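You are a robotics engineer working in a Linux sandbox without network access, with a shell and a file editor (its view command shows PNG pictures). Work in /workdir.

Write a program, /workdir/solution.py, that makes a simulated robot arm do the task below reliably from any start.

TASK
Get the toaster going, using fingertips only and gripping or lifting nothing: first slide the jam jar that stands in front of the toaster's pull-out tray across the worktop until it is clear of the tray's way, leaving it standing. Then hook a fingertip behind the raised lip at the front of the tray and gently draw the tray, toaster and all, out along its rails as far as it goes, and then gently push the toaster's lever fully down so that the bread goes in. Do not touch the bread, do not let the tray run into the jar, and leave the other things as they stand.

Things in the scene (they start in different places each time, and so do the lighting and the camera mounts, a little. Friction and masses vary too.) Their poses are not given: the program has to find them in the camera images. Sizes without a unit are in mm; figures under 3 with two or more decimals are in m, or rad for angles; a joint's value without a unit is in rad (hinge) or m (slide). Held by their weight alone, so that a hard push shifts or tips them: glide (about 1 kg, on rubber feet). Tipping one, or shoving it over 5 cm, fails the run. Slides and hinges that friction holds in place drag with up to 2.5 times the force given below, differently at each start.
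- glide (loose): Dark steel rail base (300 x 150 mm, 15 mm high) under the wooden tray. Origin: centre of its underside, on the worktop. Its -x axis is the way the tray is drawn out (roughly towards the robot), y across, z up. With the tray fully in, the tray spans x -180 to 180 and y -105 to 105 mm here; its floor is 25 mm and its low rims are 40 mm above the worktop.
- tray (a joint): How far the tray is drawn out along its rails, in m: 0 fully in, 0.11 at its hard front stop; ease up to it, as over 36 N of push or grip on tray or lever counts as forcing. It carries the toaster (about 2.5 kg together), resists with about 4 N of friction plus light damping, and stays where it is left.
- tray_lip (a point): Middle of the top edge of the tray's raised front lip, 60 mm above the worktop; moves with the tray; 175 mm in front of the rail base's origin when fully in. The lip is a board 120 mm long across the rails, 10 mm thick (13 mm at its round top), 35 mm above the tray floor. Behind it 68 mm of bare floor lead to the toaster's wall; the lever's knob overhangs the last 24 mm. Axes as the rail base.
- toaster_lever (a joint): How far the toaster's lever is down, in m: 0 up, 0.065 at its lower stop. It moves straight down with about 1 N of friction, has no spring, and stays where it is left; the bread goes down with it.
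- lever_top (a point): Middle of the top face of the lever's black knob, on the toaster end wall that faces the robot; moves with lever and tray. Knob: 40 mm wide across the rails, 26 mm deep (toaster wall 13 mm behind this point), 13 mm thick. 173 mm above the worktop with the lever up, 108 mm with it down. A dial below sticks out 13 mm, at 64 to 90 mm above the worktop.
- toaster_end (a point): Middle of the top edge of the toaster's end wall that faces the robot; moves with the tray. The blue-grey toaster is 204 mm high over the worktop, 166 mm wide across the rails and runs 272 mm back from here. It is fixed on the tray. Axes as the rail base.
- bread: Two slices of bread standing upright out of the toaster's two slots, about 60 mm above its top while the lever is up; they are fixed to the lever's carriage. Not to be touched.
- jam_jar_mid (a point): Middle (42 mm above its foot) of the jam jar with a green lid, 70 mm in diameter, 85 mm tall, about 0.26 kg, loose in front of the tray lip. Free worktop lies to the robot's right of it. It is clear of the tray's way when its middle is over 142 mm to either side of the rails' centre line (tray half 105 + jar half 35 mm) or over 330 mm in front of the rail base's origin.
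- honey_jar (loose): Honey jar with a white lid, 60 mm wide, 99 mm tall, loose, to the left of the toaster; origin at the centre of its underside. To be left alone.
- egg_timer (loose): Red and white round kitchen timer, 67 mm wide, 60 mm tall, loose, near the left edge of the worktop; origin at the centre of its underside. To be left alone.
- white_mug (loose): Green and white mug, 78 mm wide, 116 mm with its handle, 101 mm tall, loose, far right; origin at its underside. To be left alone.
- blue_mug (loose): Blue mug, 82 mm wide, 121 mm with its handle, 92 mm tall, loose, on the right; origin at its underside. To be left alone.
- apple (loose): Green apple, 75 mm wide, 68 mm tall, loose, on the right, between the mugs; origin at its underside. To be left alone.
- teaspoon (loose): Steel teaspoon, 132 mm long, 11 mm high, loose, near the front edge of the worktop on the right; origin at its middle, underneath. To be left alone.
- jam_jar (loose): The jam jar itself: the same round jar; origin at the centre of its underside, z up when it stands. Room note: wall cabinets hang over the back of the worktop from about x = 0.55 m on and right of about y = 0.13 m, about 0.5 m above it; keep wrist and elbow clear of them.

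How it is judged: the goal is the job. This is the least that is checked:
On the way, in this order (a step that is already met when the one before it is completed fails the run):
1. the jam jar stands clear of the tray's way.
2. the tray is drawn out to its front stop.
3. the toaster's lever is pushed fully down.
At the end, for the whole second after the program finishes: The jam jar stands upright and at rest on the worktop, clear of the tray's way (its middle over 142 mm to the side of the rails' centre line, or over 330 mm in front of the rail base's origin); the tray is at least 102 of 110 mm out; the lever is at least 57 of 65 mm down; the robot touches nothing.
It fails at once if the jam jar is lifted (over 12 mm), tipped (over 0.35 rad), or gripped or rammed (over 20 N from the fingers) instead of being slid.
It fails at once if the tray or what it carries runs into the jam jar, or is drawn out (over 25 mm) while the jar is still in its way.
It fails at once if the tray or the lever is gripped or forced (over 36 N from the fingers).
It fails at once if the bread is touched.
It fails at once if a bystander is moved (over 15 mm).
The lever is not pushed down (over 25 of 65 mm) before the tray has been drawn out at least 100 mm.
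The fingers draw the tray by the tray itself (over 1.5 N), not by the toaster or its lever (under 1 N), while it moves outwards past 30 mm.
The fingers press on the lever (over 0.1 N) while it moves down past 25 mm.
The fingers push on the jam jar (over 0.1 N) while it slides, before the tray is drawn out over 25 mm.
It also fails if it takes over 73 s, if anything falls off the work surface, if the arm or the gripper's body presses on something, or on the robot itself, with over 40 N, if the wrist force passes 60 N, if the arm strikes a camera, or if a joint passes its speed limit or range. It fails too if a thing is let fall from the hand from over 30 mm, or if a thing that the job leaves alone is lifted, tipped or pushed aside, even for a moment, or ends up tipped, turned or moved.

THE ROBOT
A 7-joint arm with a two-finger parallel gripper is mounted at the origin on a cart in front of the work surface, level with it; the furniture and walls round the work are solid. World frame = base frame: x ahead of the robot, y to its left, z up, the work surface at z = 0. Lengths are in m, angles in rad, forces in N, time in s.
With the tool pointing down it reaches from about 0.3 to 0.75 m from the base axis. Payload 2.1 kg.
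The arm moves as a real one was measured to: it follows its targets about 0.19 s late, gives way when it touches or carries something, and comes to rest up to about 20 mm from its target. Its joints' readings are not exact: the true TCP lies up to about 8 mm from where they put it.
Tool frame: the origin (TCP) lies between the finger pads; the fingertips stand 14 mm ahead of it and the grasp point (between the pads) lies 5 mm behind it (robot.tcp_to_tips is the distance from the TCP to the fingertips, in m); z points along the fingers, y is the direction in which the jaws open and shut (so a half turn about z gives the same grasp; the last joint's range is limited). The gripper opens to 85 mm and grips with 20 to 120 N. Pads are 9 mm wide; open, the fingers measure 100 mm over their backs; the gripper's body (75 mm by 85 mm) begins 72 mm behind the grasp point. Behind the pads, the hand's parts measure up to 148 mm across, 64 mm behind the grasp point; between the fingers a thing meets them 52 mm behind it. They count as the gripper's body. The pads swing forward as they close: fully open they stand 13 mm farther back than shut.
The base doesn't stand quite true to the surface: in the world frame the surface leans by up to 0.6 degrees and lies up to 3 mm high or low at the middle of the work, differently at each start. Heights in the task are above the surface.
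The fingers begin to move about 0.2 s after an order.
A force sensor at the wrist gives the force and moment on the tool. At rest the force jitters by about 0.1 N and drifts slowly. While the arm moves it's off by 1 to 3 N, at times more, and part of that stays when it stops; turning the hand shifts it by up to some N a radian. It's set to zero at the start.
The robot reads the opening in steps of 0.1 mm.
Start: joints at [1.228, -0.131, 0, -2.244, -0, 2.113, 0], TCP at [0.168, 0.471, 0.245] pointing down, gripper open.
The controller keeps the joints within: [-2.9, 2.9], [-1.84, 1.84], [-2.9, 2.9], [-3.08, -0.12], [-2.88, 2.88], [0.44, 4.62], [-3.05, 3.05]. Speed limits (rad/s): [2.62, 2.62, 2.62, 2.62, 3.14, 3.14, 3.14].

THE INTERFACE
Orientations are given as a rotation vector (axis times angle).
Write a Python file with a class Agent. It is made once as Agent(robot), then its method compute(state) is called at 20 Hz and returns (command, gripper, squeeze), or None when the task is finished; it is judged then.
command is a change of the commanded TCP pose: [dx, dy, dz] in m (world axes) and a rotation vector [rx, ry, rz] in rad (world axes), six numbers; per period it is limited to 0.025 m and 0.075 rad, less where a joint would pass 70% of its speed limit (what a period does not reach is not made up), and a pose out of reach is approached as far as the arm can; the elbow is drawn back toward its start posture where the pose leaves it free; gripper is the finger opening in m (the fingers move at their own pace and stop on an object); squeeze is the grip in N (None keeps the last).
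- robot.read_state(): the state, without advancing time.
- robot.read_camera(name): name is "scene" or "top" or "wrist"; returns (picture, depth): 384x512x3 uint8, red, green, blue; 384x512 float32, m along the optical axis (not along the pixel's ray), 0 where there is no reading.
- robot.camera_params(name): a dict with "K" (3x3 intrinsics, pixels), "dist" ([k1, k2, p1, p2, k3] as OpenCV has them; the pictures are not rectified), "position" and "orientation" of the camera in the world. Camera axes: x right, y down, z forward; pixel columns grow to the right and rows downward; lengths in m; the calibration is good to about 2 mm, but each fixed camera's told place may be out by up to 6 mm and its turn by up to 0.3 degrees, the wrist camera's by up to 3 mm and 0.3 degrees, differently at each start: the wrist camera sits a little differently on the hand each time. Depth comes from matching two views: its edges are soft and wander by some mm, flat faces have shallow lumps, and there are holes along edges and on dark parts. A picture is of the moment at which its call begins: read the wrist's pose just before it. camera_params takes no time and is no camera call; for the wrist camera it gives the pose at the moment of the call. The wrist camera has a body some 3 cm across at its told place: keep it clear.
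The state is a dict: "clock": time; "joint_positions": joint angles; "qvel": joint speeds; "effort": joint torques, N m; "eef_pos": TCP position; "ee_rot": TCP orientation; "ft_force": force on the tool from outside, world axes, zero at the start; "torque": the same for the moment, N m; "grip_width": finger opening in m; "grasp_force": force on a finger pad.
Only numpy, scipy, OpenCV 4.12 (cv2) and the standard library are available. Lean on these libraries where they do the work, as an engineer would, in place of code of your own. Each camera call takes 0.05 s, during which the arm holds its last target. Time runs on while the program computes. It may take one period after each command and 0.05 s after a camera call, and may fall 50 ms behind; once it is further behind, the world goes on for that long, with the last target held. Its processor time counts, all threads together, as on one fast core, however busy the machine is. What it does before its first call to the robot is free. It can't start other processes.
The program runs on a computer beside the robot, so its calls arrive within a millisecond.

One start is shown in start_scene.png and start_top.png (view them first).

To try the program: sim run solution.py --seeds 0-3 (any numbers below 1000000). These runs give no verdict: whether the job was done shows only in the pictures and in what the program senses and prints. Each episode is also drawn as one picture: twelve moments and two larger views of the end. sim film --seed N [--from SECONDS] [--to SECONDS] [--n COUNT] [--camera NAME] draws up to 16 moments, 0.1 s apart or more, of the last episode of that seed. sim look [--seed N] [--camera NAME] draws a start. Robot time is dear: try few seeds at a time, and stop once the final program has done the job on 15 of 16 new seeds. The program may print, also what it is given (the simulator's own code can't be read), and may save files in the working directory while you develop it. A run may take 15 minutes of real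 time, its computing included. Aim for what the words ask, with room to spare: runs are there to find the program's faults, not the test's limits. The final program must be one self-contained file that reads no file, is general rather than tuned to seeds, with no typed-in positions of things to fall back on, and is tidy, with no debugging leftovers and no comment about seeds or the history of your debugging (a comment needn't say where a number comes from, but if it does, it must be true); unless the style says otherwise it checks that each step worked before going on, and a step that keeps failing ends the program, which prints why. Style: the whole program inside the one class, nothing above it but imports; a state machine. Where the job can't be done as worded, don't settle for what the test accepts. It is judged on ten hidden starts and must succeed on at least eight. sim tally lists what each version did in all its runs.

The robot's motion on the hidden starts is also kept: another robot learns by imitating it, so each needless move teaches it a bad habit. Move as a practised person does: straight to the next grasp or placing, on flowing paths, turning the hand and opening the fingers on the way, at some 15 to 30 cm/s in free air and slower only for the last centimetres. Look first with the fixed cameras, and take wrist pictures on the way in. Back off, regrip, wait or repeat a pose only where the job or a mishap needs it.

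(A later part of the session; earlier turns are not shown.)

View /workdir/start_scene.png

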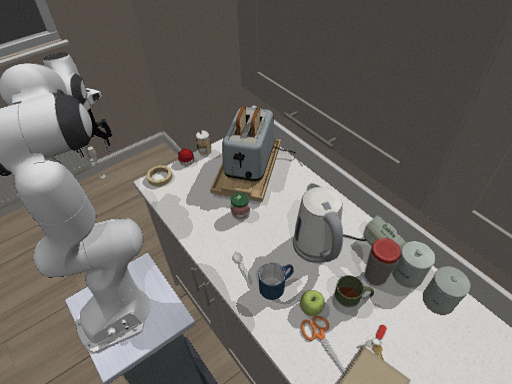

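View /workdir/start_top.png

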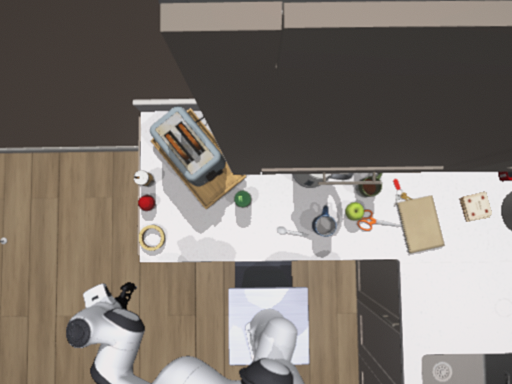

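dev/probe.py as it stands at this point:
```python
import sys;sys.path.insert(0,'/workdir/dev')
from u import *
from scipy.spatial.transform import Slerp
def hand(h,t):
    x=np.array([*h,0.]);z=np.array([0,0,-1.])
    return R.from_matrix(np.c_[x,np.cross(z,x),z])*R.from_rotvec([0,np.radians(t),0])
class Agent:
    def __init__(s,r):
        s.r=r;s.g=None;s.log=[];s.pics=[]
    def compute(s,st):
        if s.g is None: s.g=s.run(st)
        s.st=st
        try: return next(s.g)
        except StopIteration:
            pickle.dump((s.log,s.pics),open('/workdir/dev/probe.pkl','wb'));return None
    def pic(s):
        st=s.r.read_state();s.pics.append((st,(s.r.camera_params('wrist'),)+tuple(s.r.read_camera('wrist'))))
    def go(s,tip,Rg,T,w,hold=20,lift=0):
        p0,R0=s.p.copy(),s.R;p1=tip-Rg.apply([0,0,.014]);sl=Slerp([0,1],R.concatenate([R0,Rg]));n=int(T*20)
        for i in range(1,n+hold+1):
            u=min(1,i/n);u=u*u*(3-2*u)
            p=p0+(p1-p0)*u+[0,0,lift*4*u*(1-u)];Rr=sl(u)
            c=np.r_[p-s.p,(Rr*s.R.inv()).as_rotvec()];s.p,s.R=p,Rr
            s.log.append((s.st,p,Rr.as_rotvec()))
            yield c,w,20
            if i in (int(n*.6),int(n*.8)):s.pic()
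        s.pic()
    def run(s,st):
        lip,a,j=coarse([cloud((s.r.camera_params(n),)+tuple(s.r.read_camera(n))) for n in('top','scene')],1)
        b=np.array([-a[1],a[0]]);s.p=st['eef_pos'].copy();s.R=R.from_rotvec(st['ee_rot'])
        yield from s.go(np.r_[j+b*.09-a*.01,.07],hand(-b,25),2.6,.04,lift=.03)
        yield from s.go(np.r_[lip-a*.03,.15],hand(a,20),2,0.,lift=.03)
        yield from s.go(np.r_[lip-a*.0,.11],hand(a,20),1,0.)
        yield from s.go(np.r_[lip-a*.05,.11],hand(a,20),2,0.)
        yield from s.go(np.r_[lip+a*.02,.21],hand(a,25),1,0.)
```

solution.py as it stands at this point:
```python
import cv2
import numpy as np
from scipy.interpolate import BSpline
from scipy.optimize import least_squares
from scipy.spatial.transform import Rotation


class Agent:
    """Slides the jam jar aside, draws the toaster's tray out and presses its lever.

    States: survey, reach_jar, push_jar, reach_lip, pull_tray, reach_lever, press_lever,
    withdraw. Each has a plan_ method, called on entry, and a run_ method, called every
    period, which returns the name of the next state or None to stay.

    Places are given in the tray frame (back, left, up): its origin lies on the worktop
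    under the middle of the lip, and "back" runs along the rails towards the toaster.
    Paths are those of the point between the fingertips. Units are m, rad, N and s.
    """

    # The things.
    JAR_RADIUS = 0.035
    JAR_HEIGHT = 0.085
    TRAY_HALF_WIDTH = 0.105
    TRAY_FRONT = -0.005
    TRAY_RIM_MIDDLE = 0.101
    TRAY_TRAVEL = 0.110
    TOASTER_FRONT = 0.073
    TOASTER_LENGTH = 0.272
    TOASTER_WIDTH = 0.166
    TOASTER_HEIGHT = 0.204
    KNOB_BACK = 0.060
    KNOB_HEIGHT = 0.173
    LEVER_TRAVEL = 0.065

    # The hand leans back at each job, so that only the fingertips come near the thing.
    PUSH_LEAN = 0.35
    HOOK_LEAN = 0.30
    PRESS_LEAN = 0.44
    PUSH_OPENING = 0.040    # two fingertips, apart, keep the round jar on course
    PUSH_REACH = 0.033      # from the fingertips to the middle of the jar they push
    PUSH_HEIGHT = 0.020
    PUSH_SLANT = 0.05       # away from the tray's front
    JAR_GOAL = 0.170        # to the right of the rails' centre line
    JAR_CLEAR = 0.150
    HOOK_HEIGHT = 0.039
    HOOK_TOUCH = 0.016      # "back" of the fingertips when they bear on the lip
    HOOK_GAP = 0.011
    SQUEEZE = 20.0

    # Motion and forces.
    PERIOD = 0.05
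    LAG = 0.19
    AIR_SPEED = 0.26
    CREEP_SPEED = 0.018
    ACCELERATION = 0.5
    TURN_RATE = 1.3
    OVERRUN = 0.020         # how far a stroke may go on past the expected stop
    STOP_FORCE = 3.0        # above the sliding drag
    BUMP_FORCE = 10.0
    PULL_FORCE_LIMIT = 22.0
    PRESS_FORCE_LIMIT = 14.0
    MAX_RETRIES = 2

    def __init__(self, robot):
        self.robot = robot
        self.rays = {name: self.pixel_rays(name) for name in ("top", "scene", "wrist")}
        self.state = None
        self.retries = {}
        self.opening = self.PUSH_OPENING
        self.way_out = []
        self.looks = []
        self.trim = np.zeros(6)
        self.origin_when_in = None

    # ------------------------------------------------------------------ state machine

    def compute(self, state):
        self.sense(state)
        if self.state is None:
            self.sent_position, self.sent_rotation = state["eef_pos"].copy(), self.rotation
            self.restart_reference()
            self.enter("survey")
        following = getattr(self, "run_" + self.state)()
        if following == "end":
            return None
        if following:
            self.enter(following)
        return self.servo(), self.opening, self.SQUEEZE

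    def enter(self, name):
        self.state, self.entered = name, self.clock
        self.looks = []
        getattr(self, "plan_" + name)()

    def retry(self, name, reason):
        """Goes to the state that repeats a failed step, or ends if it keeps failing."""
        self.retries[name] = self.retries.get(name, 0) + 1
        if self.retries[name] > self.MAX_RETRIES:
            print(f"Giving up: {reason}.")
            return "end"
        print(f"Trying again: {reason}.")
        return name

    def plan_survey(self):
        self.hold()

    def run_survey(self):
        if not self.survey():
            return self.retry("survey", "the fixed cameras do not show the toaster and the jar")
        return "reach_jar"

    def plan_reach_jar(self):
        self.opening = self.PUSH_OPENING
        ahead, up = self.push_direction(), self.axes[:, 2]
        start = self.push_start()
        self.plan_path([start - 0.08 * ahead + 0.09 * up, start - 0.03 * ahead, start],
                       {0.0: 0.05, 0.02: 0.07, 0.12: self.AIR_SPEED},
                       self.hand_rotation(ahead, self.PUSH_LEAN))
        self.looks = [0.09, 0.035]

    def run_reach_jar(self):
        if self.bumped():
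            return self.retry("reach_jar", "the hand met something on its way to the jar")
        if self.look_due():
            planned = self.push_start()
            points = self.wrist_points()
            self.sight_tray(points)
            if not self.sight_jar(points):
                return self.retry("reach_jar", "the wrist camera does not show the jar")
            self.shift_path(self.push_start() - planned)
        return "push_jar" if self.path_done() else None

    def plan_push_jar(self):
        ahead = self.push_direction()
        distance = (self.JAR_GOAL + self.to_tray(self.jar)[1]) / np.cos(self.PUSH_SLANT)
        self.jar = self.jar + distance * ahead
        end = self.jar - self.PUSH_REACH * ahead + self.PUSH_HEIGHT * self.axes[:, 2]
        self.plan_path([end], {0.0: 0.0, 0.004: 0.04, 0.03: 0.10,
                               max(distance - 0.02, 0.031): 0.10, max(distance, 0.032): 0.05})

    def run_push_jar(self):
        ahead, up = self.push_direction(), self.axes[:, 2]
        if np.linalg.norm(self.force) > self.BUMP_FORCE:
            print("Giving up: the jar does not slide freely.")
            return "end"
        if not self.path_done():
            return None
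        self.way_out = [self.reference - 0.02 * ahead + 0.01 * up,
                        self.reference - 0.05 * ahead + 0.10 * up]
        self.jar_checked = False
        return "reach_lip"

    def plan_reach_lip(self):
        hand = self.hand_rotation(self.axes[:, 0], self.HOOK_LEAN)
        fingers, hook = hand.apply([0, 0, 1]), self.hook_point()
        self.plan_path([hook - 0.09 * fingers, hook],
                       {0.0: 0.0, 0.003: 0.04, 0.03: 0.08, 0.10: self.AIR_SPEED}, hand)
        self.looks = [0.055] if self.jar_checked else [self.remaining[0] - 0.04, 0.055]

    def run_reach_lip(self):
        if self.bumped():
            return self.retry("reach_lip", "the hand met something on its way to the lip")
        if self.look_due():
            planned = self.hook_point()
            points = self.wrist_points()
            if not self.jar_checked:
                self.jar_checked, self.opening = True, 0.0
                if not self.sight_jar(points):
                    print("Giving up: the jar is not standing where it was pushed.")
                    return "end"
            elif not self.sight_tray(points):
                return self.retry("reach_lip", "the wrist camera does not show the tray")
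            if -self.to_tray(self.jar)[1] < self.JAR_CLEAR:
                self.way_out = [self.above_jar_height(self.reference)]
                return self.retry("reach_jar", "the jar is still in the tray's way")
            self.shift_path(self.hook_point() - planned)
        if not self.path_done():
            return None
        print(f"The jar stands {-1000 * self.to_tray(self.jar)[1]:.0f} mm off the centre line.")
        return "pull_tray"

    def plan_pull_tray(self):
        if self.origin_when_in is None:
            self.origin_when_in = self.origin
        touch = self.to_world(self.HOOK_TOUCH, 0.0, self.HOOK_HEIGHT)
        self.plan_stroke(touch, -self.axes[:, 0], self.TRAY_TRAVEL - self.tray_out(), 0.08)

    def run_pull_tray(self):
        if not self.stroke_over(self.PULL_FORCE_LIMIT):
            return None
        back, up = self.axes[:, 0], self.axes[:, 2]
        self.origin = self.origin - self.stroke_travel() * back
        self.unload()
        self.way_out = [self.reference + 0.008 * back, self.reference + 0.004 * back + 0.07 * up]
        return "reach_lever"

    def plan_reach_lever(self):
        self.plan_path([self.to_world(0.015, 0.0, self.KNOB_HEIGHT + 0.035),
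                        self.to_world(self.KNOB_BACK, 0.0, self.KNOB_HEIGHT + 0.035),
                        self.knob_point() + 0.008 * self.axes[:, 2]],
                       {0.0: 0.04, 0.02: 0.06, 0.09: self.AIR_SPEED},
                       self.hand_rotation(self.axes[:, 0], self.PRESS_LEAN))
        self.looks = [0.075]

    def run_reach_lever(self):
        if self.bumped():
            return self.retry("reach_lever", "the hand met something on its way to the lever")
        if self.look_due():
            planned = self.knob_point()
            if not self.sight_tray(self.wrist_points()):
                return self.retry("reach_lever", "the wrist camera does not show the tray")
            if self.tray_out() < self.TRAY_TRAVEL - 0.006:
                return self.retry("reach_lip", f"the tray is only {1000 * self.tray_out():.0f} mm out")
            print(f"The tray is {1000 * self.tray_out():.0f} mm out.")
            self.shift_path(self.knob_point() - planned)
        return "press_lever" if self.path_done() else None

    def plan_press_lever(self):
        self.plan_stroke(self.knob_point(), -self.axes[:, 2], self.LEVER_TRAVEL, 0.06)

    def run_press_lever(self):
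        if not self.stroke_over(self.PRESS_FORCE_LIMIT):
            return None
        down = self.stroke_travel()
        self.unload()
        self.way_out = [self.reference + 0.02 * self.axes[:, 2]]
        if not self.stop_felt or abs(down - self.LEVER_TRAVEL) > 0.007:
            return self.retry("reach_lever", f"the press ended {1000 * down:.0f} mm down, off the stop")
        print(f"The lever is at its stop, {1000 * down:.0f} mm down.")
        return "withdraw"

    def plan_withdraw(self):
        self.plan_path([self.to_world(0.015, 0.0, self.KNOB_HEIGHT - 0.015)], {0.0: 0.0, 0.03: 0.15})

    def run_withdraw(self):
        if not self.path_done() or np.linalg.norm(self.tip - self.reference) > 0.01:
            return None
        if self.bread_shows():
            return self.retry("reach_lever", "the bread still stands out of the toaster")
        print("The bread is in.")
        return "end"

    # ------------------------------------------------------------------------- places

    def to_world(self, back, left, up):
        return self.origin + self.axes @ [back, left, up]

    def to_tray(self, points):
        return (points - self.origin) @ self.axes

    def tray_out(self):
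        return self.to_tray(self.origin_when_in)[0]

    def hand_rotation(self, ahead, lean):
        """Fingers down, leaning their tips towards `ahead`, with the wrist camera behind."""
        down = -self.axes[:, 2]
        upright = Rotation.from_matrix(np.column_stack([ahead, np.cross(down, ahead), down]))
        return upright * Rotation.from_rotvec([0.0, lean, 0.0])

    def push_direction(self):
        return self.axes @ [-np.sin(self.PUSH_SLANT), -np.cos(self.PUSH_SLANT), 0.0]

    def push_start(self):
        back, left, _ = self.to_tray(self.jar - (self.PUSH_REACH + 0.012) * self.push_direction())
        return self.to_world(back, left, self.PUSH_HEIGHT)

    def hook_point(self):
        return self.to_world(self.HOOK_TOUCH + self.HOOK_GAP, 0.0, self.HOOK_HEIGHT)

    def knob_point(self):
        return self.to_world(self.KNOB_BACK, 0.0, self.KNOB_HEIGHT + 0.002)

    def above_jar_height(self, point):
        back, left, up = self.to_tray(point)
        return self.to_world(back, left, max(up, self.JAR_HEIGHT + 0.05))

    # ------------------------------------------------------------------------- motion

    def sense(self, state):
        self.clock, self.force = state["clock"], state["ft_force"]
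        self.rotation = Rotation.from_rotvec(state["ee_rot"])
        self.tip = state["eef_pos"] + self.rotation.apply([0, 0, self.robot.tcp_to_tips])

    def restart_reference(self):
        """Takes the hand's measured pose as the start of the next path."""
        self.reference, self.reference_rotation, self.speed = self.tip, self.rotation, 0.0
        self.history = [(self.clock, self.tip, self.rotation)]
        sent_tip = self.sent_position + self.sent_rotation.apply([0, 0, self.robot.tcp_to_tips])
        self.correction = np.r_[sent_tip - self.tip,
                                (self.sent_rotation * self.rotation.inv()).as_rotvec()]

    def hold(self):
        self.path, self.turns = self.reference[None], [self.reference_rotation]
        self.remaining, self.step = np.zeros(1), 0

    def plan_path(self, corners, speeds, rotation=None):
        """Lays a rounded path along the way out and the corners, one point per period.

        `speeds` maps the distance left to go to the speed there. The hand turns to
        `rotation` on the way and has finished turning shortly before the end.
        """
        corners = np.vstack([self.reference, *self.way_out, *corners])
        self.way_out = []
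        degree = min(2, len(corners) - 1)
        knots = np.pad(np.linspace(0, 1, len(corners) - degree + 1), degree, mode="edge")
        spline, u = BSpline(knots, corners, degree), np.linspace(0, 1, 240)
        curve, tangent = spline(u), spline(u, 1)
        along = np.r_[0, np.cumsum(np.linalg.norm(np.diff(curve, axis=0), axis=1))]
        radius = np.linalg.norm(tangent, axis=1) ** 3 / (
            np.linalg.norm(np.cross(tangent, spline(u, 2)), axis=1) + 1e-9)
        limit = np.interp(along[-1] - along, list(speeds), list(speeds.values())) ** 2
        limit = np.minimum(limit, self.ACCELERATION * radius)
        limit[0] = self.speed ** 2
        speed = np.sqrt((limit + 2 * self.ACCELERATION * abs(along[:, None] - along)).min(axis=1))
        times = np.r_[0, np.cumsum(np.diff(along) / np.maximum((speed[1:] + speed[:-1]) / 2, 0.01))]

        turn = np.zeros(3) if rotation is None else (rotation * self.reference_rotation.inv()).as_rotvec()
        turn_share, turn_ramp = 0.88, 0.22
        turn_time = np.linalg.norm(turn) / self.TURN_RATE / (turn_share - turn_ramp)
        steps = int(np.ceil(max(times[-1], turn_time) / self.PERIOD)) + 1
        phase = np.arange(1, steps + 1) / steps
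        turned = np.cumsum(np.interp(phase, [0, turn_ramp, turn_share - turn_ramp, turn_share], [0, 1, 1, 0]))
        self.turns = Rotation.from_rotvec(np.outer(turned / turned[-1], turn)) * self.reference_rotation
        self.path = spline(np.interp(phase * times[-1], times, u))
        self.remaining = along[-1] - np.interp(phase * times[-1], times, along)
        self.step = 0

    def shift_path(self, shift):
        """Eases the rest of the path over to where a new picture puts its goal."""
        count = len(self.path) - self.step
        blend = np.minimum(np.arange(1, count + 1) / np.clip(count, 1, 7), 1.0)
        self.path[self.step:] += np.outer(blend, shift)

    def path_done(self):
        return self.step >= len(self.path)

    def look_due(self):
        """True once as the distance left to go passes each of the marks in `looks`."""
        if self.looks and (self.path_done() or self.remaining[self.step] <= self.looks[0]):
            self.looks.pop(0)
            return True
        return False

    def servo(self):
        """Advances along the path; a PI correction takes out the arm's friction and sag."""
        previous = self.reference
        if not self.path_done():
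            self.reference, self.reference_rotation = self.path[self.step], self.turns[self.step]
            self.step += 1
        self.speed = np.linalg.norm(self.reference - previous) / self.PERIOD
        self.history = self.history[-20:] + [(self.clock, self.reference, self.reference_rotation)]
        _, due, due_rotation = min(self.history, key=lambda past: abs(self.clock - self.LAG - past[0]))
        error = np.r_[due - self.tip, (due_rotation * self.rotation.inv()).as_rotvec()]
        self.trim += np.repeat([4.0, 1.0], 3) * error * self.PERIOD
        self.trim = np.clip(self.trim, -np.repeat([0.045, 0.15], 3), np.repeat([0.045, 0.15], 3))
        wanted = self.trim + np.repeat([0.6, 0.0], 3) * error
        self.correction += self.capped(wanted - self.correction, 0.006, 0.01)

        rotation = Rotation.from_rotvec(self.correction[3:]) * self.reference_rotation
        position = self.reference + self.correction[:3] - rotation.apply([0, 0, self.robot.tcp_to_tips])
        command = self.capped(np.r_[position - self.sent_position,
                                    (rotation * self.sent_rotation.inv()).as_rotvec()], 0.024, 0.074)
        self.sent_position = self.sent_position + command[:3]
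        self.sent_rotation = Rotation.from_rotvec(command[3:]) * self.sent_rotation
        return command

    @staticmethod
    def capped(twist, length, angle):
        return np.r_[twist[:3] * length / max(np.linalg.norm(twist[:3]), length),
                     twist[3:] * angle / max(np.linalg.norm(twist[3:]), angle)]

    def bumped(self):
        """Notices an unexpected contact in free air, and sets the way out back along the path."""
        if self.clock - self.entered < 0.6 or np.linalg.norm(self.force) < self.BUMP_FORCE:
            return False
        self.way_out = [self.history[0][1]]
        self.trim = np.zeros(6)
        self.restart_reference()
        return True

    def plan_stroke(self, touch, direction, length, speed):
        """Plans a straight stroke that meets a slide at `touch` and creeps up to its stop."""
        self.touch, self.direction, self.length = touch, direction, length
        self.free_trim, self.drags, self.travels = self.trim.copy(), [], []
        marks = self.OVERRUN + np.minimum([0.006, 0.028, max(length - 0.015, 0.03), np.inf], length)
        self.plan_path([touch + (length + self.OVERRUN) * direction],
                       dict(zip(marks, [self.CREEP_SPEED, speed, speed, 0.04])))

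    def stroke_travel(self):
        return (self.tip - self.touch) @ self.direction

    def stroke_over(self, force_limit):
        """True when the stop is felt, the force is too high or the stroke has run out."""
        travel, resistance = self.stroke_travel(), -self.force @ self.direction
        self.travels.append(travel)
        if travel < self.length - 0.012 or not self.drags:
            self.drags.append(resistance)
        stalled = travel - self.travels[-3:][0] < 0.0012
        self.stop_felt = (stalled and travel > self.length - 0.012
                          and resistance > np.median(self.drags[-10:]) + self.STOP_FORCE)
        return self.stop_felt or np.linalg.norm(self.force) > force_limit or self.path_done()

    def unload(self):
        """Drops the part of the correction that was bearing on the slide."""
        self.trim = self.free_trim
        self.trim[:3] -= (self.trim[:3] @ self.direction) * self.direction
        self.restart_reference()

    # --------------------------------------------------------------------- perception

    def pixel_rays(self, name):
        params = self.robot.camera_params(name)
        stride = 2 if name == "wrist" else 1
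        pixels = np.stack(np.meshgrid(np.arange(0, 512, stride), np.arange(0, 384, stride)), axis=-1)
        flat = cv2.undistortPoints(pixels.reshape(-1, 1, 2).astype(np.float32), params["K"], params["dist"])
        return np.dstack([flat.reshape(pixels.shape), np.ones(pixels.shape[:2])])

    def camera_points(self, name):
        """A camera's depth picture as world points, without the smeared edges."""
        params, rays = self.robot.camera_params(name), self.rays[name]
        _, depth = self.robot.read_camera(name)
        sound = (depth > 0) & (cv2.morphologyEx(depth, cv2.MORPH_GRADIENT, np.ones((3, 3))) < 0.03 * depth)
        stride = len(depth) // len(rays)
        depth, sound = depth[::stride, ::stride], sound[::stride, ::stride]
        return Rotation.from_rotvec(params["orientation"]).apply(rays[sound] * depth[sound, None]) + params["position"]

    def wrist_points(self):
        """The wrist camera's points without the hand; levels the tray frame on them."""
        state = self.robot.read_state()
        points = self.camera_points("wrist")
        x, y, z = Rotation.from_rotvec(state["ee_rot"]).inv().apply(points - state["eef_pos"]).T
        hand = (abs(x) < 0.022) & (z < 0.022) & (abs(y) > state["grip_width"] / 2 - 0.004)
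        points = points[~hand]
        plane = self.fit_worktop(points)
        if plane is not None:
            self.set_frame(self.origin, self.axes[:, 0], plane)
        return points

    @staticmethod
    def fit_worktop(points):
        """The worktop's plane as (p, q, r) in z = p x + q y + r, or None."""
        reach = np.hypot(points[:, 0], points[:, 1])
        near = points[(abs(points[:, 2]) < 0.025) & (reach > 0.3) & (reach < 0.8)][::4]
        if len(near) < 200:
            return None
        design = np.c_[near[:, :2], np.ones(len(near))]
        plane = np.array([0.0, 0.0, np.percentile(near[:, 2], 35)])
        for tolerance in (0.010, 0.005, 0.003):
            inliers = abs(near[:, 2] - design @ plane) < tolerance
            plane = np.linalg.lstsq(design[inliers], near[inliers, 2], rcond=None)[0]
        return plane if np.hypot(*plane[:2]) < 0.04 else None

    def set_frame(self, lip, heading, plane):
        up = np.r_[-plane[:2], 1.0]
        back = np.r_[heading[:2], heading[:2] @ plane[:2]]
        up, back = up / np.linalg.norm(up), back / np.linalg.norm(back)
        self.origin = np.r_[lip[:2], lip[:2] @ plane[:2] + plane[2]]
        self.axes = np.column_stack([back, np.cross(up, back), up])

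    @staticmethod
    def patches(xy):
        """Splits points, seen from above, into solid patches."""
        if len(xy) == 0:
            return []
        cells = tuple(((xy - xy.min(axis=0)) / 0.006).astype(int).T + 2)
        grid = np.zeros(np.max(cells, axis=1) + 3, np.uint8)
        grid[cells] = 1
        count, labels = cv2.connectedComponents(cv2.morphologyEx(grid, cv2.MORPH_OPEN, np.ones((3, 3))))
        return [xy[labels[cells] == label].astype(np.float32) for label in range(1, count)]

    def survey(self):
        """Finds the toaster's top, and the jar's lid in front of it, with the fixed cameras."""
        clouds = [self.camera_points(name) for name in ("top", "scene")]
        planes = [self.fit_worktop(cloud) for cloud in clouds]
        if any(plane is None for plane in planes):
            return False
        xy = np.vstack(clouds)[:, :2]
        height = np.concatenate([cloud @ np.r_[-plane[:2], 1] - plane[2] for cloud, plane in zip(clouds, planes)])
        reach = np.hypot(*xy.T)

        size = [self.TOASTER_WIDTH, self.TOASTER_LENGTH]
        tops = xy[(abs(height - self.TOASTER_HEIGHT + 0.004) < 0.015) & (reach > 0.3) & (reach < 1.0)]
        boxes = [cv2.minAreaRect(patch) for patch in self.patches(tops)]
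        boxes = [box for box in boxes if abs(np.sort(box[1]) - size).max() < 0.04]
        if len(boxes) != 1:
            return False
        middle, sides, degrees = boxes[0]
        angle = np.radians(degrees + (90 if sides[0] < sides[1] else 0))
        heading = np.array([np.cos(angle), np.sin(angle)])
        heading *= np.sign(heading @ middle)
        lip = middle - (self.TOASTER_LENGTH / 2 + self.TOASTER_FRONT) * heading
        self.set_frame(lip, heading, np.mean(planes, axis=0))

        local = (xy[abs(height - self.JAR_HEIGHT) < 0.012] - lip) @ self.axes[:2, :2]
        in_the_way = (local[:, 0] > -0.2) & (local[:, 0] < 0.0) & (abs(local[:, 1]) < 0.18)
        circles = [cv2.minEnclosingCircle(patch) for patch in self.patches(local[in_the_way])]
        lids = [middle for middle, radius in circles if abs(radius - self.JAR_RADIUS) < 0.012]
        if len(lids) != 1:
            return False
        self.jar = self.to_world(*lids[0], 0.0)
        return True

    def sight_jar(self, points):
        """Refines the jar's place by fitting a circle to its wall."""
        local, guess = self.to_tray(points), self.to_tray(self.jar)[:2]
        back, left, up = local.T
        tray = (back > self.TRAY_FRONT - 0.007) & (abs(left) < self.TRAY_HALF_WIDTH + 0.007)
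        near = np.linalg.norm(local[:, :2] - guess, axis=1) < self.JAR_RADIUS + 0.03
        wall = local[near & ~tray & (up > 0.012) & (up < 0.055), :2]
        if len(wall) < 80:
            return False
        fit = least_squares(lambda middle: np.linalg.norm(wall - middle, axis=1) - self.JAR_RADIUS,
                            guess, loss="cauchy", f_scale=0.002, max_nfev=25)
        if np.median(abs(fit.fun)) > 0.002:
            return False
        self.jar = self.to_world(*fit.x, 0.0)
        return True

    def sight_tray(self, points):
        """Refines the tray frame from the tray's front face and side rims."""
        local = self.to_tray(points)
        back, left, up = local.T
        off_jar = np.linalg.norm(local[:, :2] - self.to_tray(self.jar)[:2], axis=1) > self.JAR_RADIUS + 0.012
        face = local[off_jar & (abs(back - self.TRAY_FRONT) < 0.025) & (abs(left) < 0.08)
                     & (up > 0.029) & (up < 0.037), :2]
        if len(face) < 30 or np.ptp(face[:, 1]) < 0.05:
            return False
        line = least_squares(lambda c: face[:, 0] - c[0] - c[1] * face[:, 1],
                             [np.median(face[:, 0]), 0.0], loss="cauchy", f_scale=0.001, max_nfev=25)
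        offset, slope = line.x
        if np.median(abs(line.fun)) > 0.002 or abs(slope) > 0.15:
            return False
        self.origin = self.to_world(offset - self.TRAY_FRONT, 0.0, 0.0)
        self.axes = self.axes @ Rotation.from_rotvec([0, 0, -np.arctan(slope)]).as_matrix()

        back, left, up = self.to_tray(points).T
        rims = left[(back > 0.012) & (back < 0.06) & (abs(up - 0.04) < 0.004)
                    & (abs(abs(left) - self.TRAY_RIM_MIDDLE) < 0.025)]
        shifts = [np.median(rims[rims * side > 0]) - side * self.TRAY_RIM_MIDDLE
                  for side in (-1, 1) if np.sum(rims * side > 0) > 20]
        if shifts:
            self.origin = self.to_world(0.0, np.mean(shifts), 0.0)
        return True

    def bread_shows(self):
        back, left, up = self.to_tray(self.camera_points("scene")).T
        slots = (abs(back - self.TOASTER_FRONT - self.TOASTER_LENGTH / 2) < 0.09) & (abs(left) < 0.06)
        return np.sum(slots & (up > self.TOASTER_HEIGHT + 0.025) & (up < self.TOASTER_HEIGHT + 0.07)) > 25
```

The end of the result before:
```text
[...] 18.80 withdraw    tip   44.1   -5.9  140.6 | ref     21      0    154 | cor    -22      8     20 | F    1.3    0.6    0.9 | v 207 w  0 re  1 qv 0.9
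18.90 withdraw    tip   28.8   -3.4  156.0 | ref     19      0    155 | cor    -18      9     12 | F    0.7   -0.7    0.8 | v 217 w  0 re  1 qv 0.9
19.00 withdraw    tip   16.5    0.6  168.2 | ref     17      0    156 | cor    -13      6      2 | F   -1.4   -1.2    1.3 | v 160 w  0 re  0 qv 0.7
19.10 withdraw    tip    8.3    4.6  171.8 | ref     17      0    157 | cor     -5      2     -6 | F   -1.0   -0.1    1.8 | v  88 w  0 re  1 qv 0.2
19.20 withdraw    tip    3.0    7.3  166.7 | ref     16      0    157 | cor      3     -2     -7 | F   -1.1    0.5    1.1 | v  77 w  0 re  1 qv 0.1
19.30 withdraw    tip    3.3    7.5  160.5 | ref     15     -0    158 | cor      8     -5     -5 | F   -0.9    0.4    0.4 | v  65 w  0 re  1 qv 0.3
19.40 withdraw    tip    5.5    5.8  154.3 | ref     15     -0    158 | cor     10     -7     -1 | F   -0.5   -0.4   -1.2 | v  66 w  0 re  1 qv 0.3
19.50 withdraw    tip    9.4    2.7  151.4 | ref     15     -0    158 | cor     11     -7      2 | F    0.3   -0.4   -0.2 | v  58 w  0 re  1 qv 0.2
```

```bash
cd /workdir; cat > dev/kin.py <<'E'
import numpy as np,pickle
from scipy.spatial.transform import Rotation as R
DH=[(0,.333,0),(0,0,-np.pi/2),(0,.316,np.pi/2),(.0825,0,np.pi/2),(-.0825,.384,-np.pi/2),(0,0,np.pi/2),(.088,0,np.pi/2)]
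def frames(q):
    T=np.eye(4);o=[]
    for (a,d,al),t in zip(DH,q):
        ca,sa,c,s=np.cos(al),np.sin(al),np.cos(t),np.sin(t)
        T=T@np.array([[c,-s,0,a],[s*ca,c*ca,-sa,-sa*d],[s*sa,c*sa,ca,ca*d],[0,0,0,1]]);o.append(T)
    return o
log,_=pickle.load(open('/workdir/dev/probe.pkl','rb'))
st=log[0][0];T=np.eye(4);T[:3,:3]=R.from_rotvec(st['ee_rot']).as_matrix();T[:3,3]=st['eef_pos']
TOOL=np.linalg.inv(frames(st['joint_positions'])[-1])@T
def fk(q):
    F=frames(q);T=F[-1]@TOOL;z=np.array([f[:3,2] for f in F]);p=np.array([f[:3,3] for f in F])
    return T,np.vstack([np.cross(z,T[:3,3]-p).T,z.T])
MS=[(2.93,(0,-.018,-.039),.02),(2.94,(.003,-.074,.009),.035),(2.24,(.041,-.005,-.029),.02),(2.62,(-.046,.063,-.009),.035),(2.33,(-.002,.029,-.097),.04),(1.82,(.06,-.041,-.01),.01),(1.8,(0,0,.135),.004)]
def mass(q):
    F=frames(q);z=np.array([f[:3,2] for f in F]);p=np.array([f[:3,3] for f in F]);M=np.zeros((7,7))
    for i,(m,c,I) in enumerate(MS):
        c=F[i][:3,:3]@c+p[i];k=(np.arange(7)<=i)[:,None];Jv=np.cross(z,c-p)*k;Jw=z*k
        M+=m*Jv@Jv.T+I*Jw@Jw.T
    return M
def ik(q,p,Rm,n=4):
    for _ in range(n):
        T,J=fk(q);q=q+np.linalg.pinv(J)@np.r_[p-T[:3,3],R.from_matrix(Rm@T[:3,:3].T).as_rotvec()]
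    return q
E
cat > dev/sid.py <<'E'
from kin import *
from scipy.optimize import least_squares
np.set_printoptions(suppress=True,linewidth=200,precision=3)
print(TOOL, max(np.abs(fk(s['joint_positions'])[0][:3,3]-s['eef_pos']).max() for s,_,_ in log))
runs=[[(s['clock'],s['joint_positions'],p,R.from_rotvec(r),s['ft_force']*0) for s,p,r in log]]
L=pickle.load(open('dev/l0.pkl','rb'));T=fk(L[0]['q'])[0];p=T[:3,3].copy();Rr=R.from_matrix(T[:3,:3]);r=[]
for l in L[:-1]:
    p=p+l['cmd'][:3];Rr=R.from_rotvec(l['cmd'][3:])*Rr
    r.append((l['t'],l['q'],p,Rr,l['F']*0))
runs+= [[x for x in r if x[0]<8.6],[x for x in r if 10.7<x[0]<12.5],[x for x in r if 14.5<x[0]<18.0],[x for x in r if 18.3<x[0]]]
D=[]
for r in runs:
    t=np.array([x[0] for x in r]);q=np.array([x[1] for x in r])
    tt=np.arange(t[0],t[-1]+.01,.05);qq=np.array([np.interp(tt,t,q[:,i]) for i in range(7)]).T
    idx=np.searchsorted(t,tt+.01)-1
    qd=np.array([ik(qq[min(k+4,len(qq)-1)],r[i][2],r[i][3].as_matrix()) for k,i in enumerate(idx)])
    D.append(dict(q=qq,qd=qd,J=np.array([fk(x)[1] for x in qq]),M=np.array([mass(x) for x in qq])))
pickle.dump(D,open('dev/D.pkl','wb'))
KQ=np.array([40,30,50,25,35,25,10.]);DQ=np.array([4,6,5,5,3,2,1.]);KX=np.array([400,400,400,15,15,15.]);DX=np.array([37,37,37,2,2,2.])
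def sim(X):  # batch of parameter vectors
    out=[];B=len(X);E=np.exp(X);dt=.01
    for n,d in enumerate(D):
        k0=0 if n<2 else 3
        q=np.tile(d['q'][k0],(B,1));v=np.tile((d['q'][k0+1]-d['q'][max(k0-1,0)])/.1,(B,1));f=d['qd'][max(k0-1,0)]+0*q
        for k in range(k0,len(d['q'])-1):
            J=d['J'][k]
            K=E[:,0,None,None]*np.diag(KQ)+E[:,1,None,None]*(J.T*KX)@J
            C=E[:,2,None,None]*np.diag(DQ)+E[:,3,None,None]*(J.T*DX)@J
            M=d['M'][k]+np.eye(7)*(np.repeat(E[:,4:6],[4,3],axis=1)*.15)[:,None]
            fr=E[:,6:13]*.6;b=X[:,13:20]
            for s in range(5):
                u=np.clip((s+.5)*dt-E[:,20]*.03,-.1,.05)/.05
                w0=np.clip(1+u,0,1)[:,None];w1=np.clip(2+u,0,1)[:,None]
                f=d['qd'][max(k-2,0)]*(1-w1)+d['qd'][max(k-1,0)]*(w1-w0)+d['qd'][k]*w0
                cf=fr/np.sqrt(v*v+(E[:,21,None]*.01)**2)
                A=M+dt*(C+np.eye(7)*cf[:,None])
                v=np.linalg.solve(A,(M@v[...,None]+dt*(K@(f-q)[...,None]+b[...,None])))[...,0];q=q+dt*v
            out.append((q-d['q'][k+1])@(J*np.array([1,1,1,.15,.15,.15])[:,None]).T)
    return np.concatenate(out,1)*1e3
def fun(x):return np.r_[sim(x[None])[0],x*3]
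def jac(x):
    r=sim(np.vstack([x,x+np.eye(len(x))*.01]));return np.vstack([((r[1:]-r[0])/.01).T,3*np.eye(len(x))])
x=np.zeros(22);print('rms0',fun(x)[:-22].reshape(-1,6).std(0))
s=least_squares(fun,x,jac,max_nfev=20);x=s.x
print('rms',s.fun[:-22].reshape(-1,6).std(0));print(np.exp(x[:6]),'fric',np.exp(x[6:13])*.6,'bias',x[13:20],'delay',np.exp(x[20])*.03,'v0',np.exp(x[21])*.01)
np.save('dev/x.npy',x)
E
OMP_NUM_THREADS=1 python3 dev/sid.py
```

```text
[[ 1.    -0.     0.     0.   ]
 [ 0.     1.    -0.    -0.   ]
 [-0.     0.     1.     0.284]
 [ 0.     0.     0.     1.   ]] 1.1102230246251565e-15
rms0 [7.43  6.39  7.14  1.175 1.639 6.606]
rms [1.31  1.063 1.149 0.65  0.541 0.613]
[1.43  0.74  1.419 0.786 1.749 0.126] fric [0.787 1.043 0.671 1.278 1.245 1.611 0.53 ] bias [ 0.579  0.949 -0.442 -0.843 -0.181  0.067  0.017] delay 0.13519855196049954 v0 0.002035589973656041
```

```bash
cd /workdir; cat > dev/sur.py <<'E'
"""Offline stand-in for the arm, fitted to logs, with simple tray and lever contacts."""
import sys;sys.path.insert(0,'/workdir')
from kin import *
import io,contextlib
KQ=np.array([40,30,50,25,35,25,10.]);DQ=np.array([4,6,5,5,3,2,1.]);KX=np.array([400,400,400,15,15,15.]);DX=np.array([37,37,37,2,2,2.])
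X0=np.load('/workdir/dev/x.npy');Q0=np.array([1.228,-.127,0,-2.243,0,2.113,0])
class Rb: tcp_to_tips=.014
def run(Base,seed,**kw):
    g=np.random.default_rng(seed);E=np.exp(X0);fr=E[6:13]*.6*np.exp(g.normal(0,.2,7));b=X0[13:20]*g.uniform(.3,1.3)
    lip=np.array([g.uniform(.505,.55),g.uniform(.12,.21),0]);yaw=np.radians(g.uniform(32,46));ft=g.uniform(4,10);fl=g.uniform(1,2.5)
    ax=R.from_rotvec([0,0,yaw]).as_matrix();jar=lip+ax@[g.uniform(-.08,-.058),g.uniform(-.025,.025),0];W=dict(tray=0.,lev=0.)
    class A(Base):
        def pixel_rays(s,n):return None
        def survey(s):
            s.origin=lip+np.r_[g.normal(0,.005,2),0];s.axes=ax.copy();s.jar=jar+np.r_[g.normal(0,.004,2),0];W['wait']=2;return True
        def wrist_points(s):W['wait']=1
        def sight_tray(s,P):s.origin=lip-ax[:,0]*W['tray'];return True
        def sight_jar(s,P):
            if s.state=='reach_jar':s.jar=jar.copy()
            return True
        def bread_shows(s):return W['lev']<.05
    for k,v in kw.items():setattr(A,k,v)
    a=A(Rb());q=Q0.copy();v=np.zeros(7);qd=q.copy();T,J=fk(q);cp,cR=T[:3,3].copy(),T[:3,:3].copy();H=[qd]*3;t=0;F=np.zeros(3);L=[];W['wait']=0;out=io.StringIO();anchor=None;prev=None
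    while t<40:
        T,J=fk(q)
        st=dict(clock=t,eef_pos=T[:3,3].copy(),ee_rot=R.from_matrix(T[:3,:3]).as_rotvec(),ft_force=F+g.normal(0,.5,3),joint_positions=q.copy(),qvel=v.copy(),grip_width=0)
        with contextlib.redirect_stdout(out):r=a.compute(st)
        if r is None:break
        L.append(dict(t=t,state=a.state,tip=a.to_tray(a.tip),wtip=a.tip,wref=a.reference,ref=a.to_tray(a.reference),cor=a.correction[:3]@a.axes,F=F@a.axes,q=q,qv=v,w=0,cmd=r[0],re=(a.rotation*a.reference_rotation.inv()).magnitude()))
        for n in range(W['wait']+1):
            if n==W['wait']:
                cp=cp+r[0][:3];cR=R.from_rotvec(r[0][3:]).as_matrix()@cR
                Jd=fk(qd)[1];qd=ik(qd+(np.eye(7)-np.linalg.pinv(Jd)@Jd)@(Q0-qd)*NULL,cp,cR,2)
            H=H[-2:]+[qd];T,J=fk(q);M=mass(q)+np.diag(np.repeat(E[4:6],[4,3])*.15)
            K=E[0]*np.diag(KQ)+E[1]*(J.T*KX)@J;C=E[2]*np.diag(DQ)+E[3]*(J.T*DX)@J
            d=T[:3,2]*.014;Jt=J[:3]+np.cross(J[3:].T,d).T;p0=T[:3,3]+d;q0=q;dt=.005;Fs=0
            for s in range(10):
                p=(p0+Jt@(q-q0)-lip)@ax;Fl=np.zeros(3);k=6000
                if p[2]<.055 and abs(p[1])<.06 and -.005<p[0]+W['tray']<.016:
                    pen=.016-p[0]-W['tray'];W['tray']=min(.11,W['tray']+max(0,pen-ft/k));Fl[0]=k*(.016-p[0]-W['tray'])
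                elif a.state in('press_lever','withdraw','reach_lever') and p[0]+W['tray']>.047 and p[2]<.175-W['lev']:
                    pen=.175-W['lev']-p[2];W['lev']=min(.065,W['lev']+max(0,pen-fl/k));Fl[2]=k*(.175-W['lev']-p[2])
                if Fl.any():
                    n_=Fl!=0
                    if anchor is None:anchor=p.copy()
                    Ft=2000*(anchor-p)*~n_;lim=.8*Fl.sum()
                    if np.linalg.norm(Ft)>lim:Ft*=lim/np.linalg.norm(Ft);anchor=p+Ft/2000
                    Fl=Fl+Ft
                else:anchor=None
                Fw=ax@Fl;Fs=Fs+Fw/10
                A_=M+dt*(C+np.diag(fr/np.sqrt(v*v+.002**2)))
                v=np.linalg.solve(A_,M@v+dt*(K@(H[0]-q)+b*min(1,t/2)+Jt.T@Fw));q=q+dt*v
            F=Fs;t+=.05
        W['wait']=0
    return L,W,out.getvalue()
NULL=.05
def cross(L):
    ref=np.array([l['wref'] for l in L]);e=[]
    for i,l in enumerate(L):
        r=ref[max(0,i-14):i+1]
        if len(r)<2:e.append(0);continue
        d=np.diff(r,axis=0);u=np.clip(((l['wtip']-r[:-1])*d).sum(1)/((d*d).sum(1)+1e-12),0,1)
        e.append(np.linalg.norm(r[:-1]+u[:,None]*d-l['wtip'],axis=1).min())
    return np.array(e)*1e3
S=['reach_jar','push_jar','reach_lip','pull_tray','reach_lever','press_lever','withdraw']
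def score(a):
    Base,seed,kw=a;L,W,o=run(Base,seed,**kw);e=cross(L);s=np.array([l['state'] for l in L])
    return np.r_[[e[s==n].max() if (s==n).any() else 99 for n in S],np.sqrt((e**2).mean()),L[-1]['t'],max(l['F'][0] for l in L),max(l['F'][2] for l in L),o.count('again')+o.count('Giving')]
def table(Base,cases,seeds=range(4)):
    from multiprocessing import Pool
    np.set_printoptions(suppress=True,linewidth=200,precision=1)
    with Pool(4) as P:
        for kw in cases:print(np.mean(P.map(score,[(Base,s,kw) for s in seeds]),0),kw,flush=True)
E
cat > dev/t1.py <<'E'
from sur import *
from solution import Agent
from scipy.spatial.transform import Rotation
class B(Agent):
    KP=.6;KI=4;FA=0;FC=0;FJ=0;EPS=.03;LEAD=1;CAP=.006
    def servo(self):
        previous=self.reference;n=len(self.path)
        if not self.path_done():
            self.reference,self.reference_rotation=self.path[self.step],self.turns[self.step];self.step+=1
        self.speed=np.linalg.norm(self.reference-previous)/.05
        self.history=self.history[-20:]+[(self.clock,self.reference,self.reference_rotation)]
        _,due,dr=min(self.history,key=lambda p:abs(self.clock-self.LAG-p[0]))
        error=np.r_[due-self.tip,(dr*self.rotation.inv()).as_rotvec()]
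        self.trim+=np.repeat([self.KI,1.],3)*error*.05
        i=min(max(self.step-1+self.LEAD,1),n-1)
        tw=np.r_[self.path[i]-self.path[i-1],(self.turns[i]*self.turns[i-1].inv()).as_rotvec()]/.05
        j=min(i+1,n-1);acc=((self.path[j]-self.path[j-1])/.05-(self.reference-previous)/.05)/(.05*(self.LEAD+1))
        J=fk(self.q)[1].copy();J[:3]+=np.cross(J[3:].T,self.rotation.apply([0,0,.014])).T
        ff=np.zeros(6);ff[:3]=self.FA*acc+self.FC*np.array([1,1,.5])*tw[:3]/np.sqrt(tw[:3]@tw[:3]+.01**2)
        K=1.43*np.diag(KQ)+.74*(J.T*KX)@J
        qd=np.linalg.pinv(J)@tw
        if self.FJ>0:ff+=self.FJ*J@np.linalg.solve(K,np.exp(X0[6:13])*.6*np.tanh(qd/self.EPS))
        if self.FJ<0:ff+=-self.FJ*J@(np.array([.005,.008,.005,.012,.016,.022,.02])*np.tanh(qd/self.EPS))
        wanted=self.trim+np.repeat([self.KP,0],3)*error+ff
        self.correction+=self.capped(wanted-self.correction,self.CAP,.01)
        rotation=Rotation.from_rotvec(self.correction[3:])*self.reference_rotation
        position=self.reference+self.correction[:3]-rotation.apply([0,0,.014])
        command=self.capped(np.r_[position-self.sent_position,(rotation*self.sent_rotation.inv()).as_rotvec()],.024,.074)
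        self.sent_position=self.sent_position+command[:3];self.sent_rotation=Rotation.from_rotvec(command[3:])*self.sent_rotation
        return command
    def sense(s,st):super().sense(st);s.q=st['joint_positions']
if __name__=='__main__':
    print(S,'rms T Fpull Fpress retries')
    table(B,[{},dict(KP=0,KI=1.5),dict(KP=0,KI=1.5,FA=.012),dict(KP=0,KI=1.5,FA=.012,FC=.006),dict(KP=0,KI=1.5,FA=.012,FJ=1),dict(KP=0,KI=1.5,FA=.012,FJ=-1),dict(KP=0,KI=1.5,FA=0,FJ=1),dict(KP=.3,KI=1.5,FA=.012,FJ=1),dict(KP=0,KI=2.5,FA=.012,FJ=1),dict(KP=0,KI=1.5,FA=.012,FJ=1,LEAD=0),dict(KP=0,KI=1.5,FA=.012,FJ=1,LEAD=2)])
E
time OMP_NUM_THREADS=1 OPENBLAS_NUM_THREADS=1 python3 dev/t1.py
```

```text
['reach_jar', 'push_jar', 'reach_lip', 'pull_tray', 'reach_lever', 'press_lever', 'withdraw'] rms T Fpull Fpress retries
[ 9.   4.1 32.8  9.5 20.9  7.8 11.7  7.8 15.9 10.1 10.9  0. ] {}
[11.9  6.1 20.4  8.4 14.3  7.6  7.1  6.6 15.9  9.8 10.7  0. ] {'KP': 0, 'KI': 1.5}
[11.6  7.2 17.8  9.1 12.4  7.2  5.4  6.4 15.8  9.6  9.5  0. ] {'KP': 0, 'KI': 1.5, 'FA': 0.012}
[11.8  5.5 19.7  8.3 11.6  7.6  7.6  6.1 15.7  9.7  9.1  0. ] {'KP': 0, 'KI': 1.5, 'FA': 0.012, 'FC': 0.006}
[ 9.3  6.  12.4  7.8  7.3  4.7  7.   4.3 15.8  9.6  9.3  0. ] {'KP': 0, 'KI': 1.5, 'FA': 0.012, 'FJ': 1}
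[11.6  8.2 14.9  9.  17.6  7.9 14.8  6.4 15.8  9.3 10.6  0. ] {'KP': 0, 'KI': 1.5, 'FA': 0.012, 'FJ': -1}
[ 7.9  5.5 15.6  7.1 10.2  4.4  6.3  4.4 15.9 10.1 10.4  0. ] {'KP': 0, 'KI': 1.5, 'FA': 0, 'FJ': 1}
[ 9.   4.3 14.3  6.2  5.8  4.4  6.4  4.  15.9 10.1 10.6  0. ] {'KP': 0.3, 'KI': 1.5, 'FA': 0.012, 'FJ': 1}
[10.1  6.  17.3 11.  10.2  4.5  9.8  5.1 16.  10.4  9.8  0. ] {'KP': 0, 'KI': 2.5, 'FA': 0.012, 'FJ': 1}
[ 8.6  6.1 11.8  7.8  6.8  3.8  6.8  4.2 15.8  9.9  9.5  0. ] {'KP': 0, 'KI': 1.5, 'FA': 0.012, 'FJ': 1, 'LEAD': 0}
[10.   5.8 12.8  8.   7.9  5.8  7.   4.5 15.9  9.7  9.8  0. ] {'KP': 0, 'KI': 1.5, 'FA': 0.012, 'FJ': 1, 'LEAD': 2}

real	0m6.430s
user	0m23.413s
sys	0m0.207s
```

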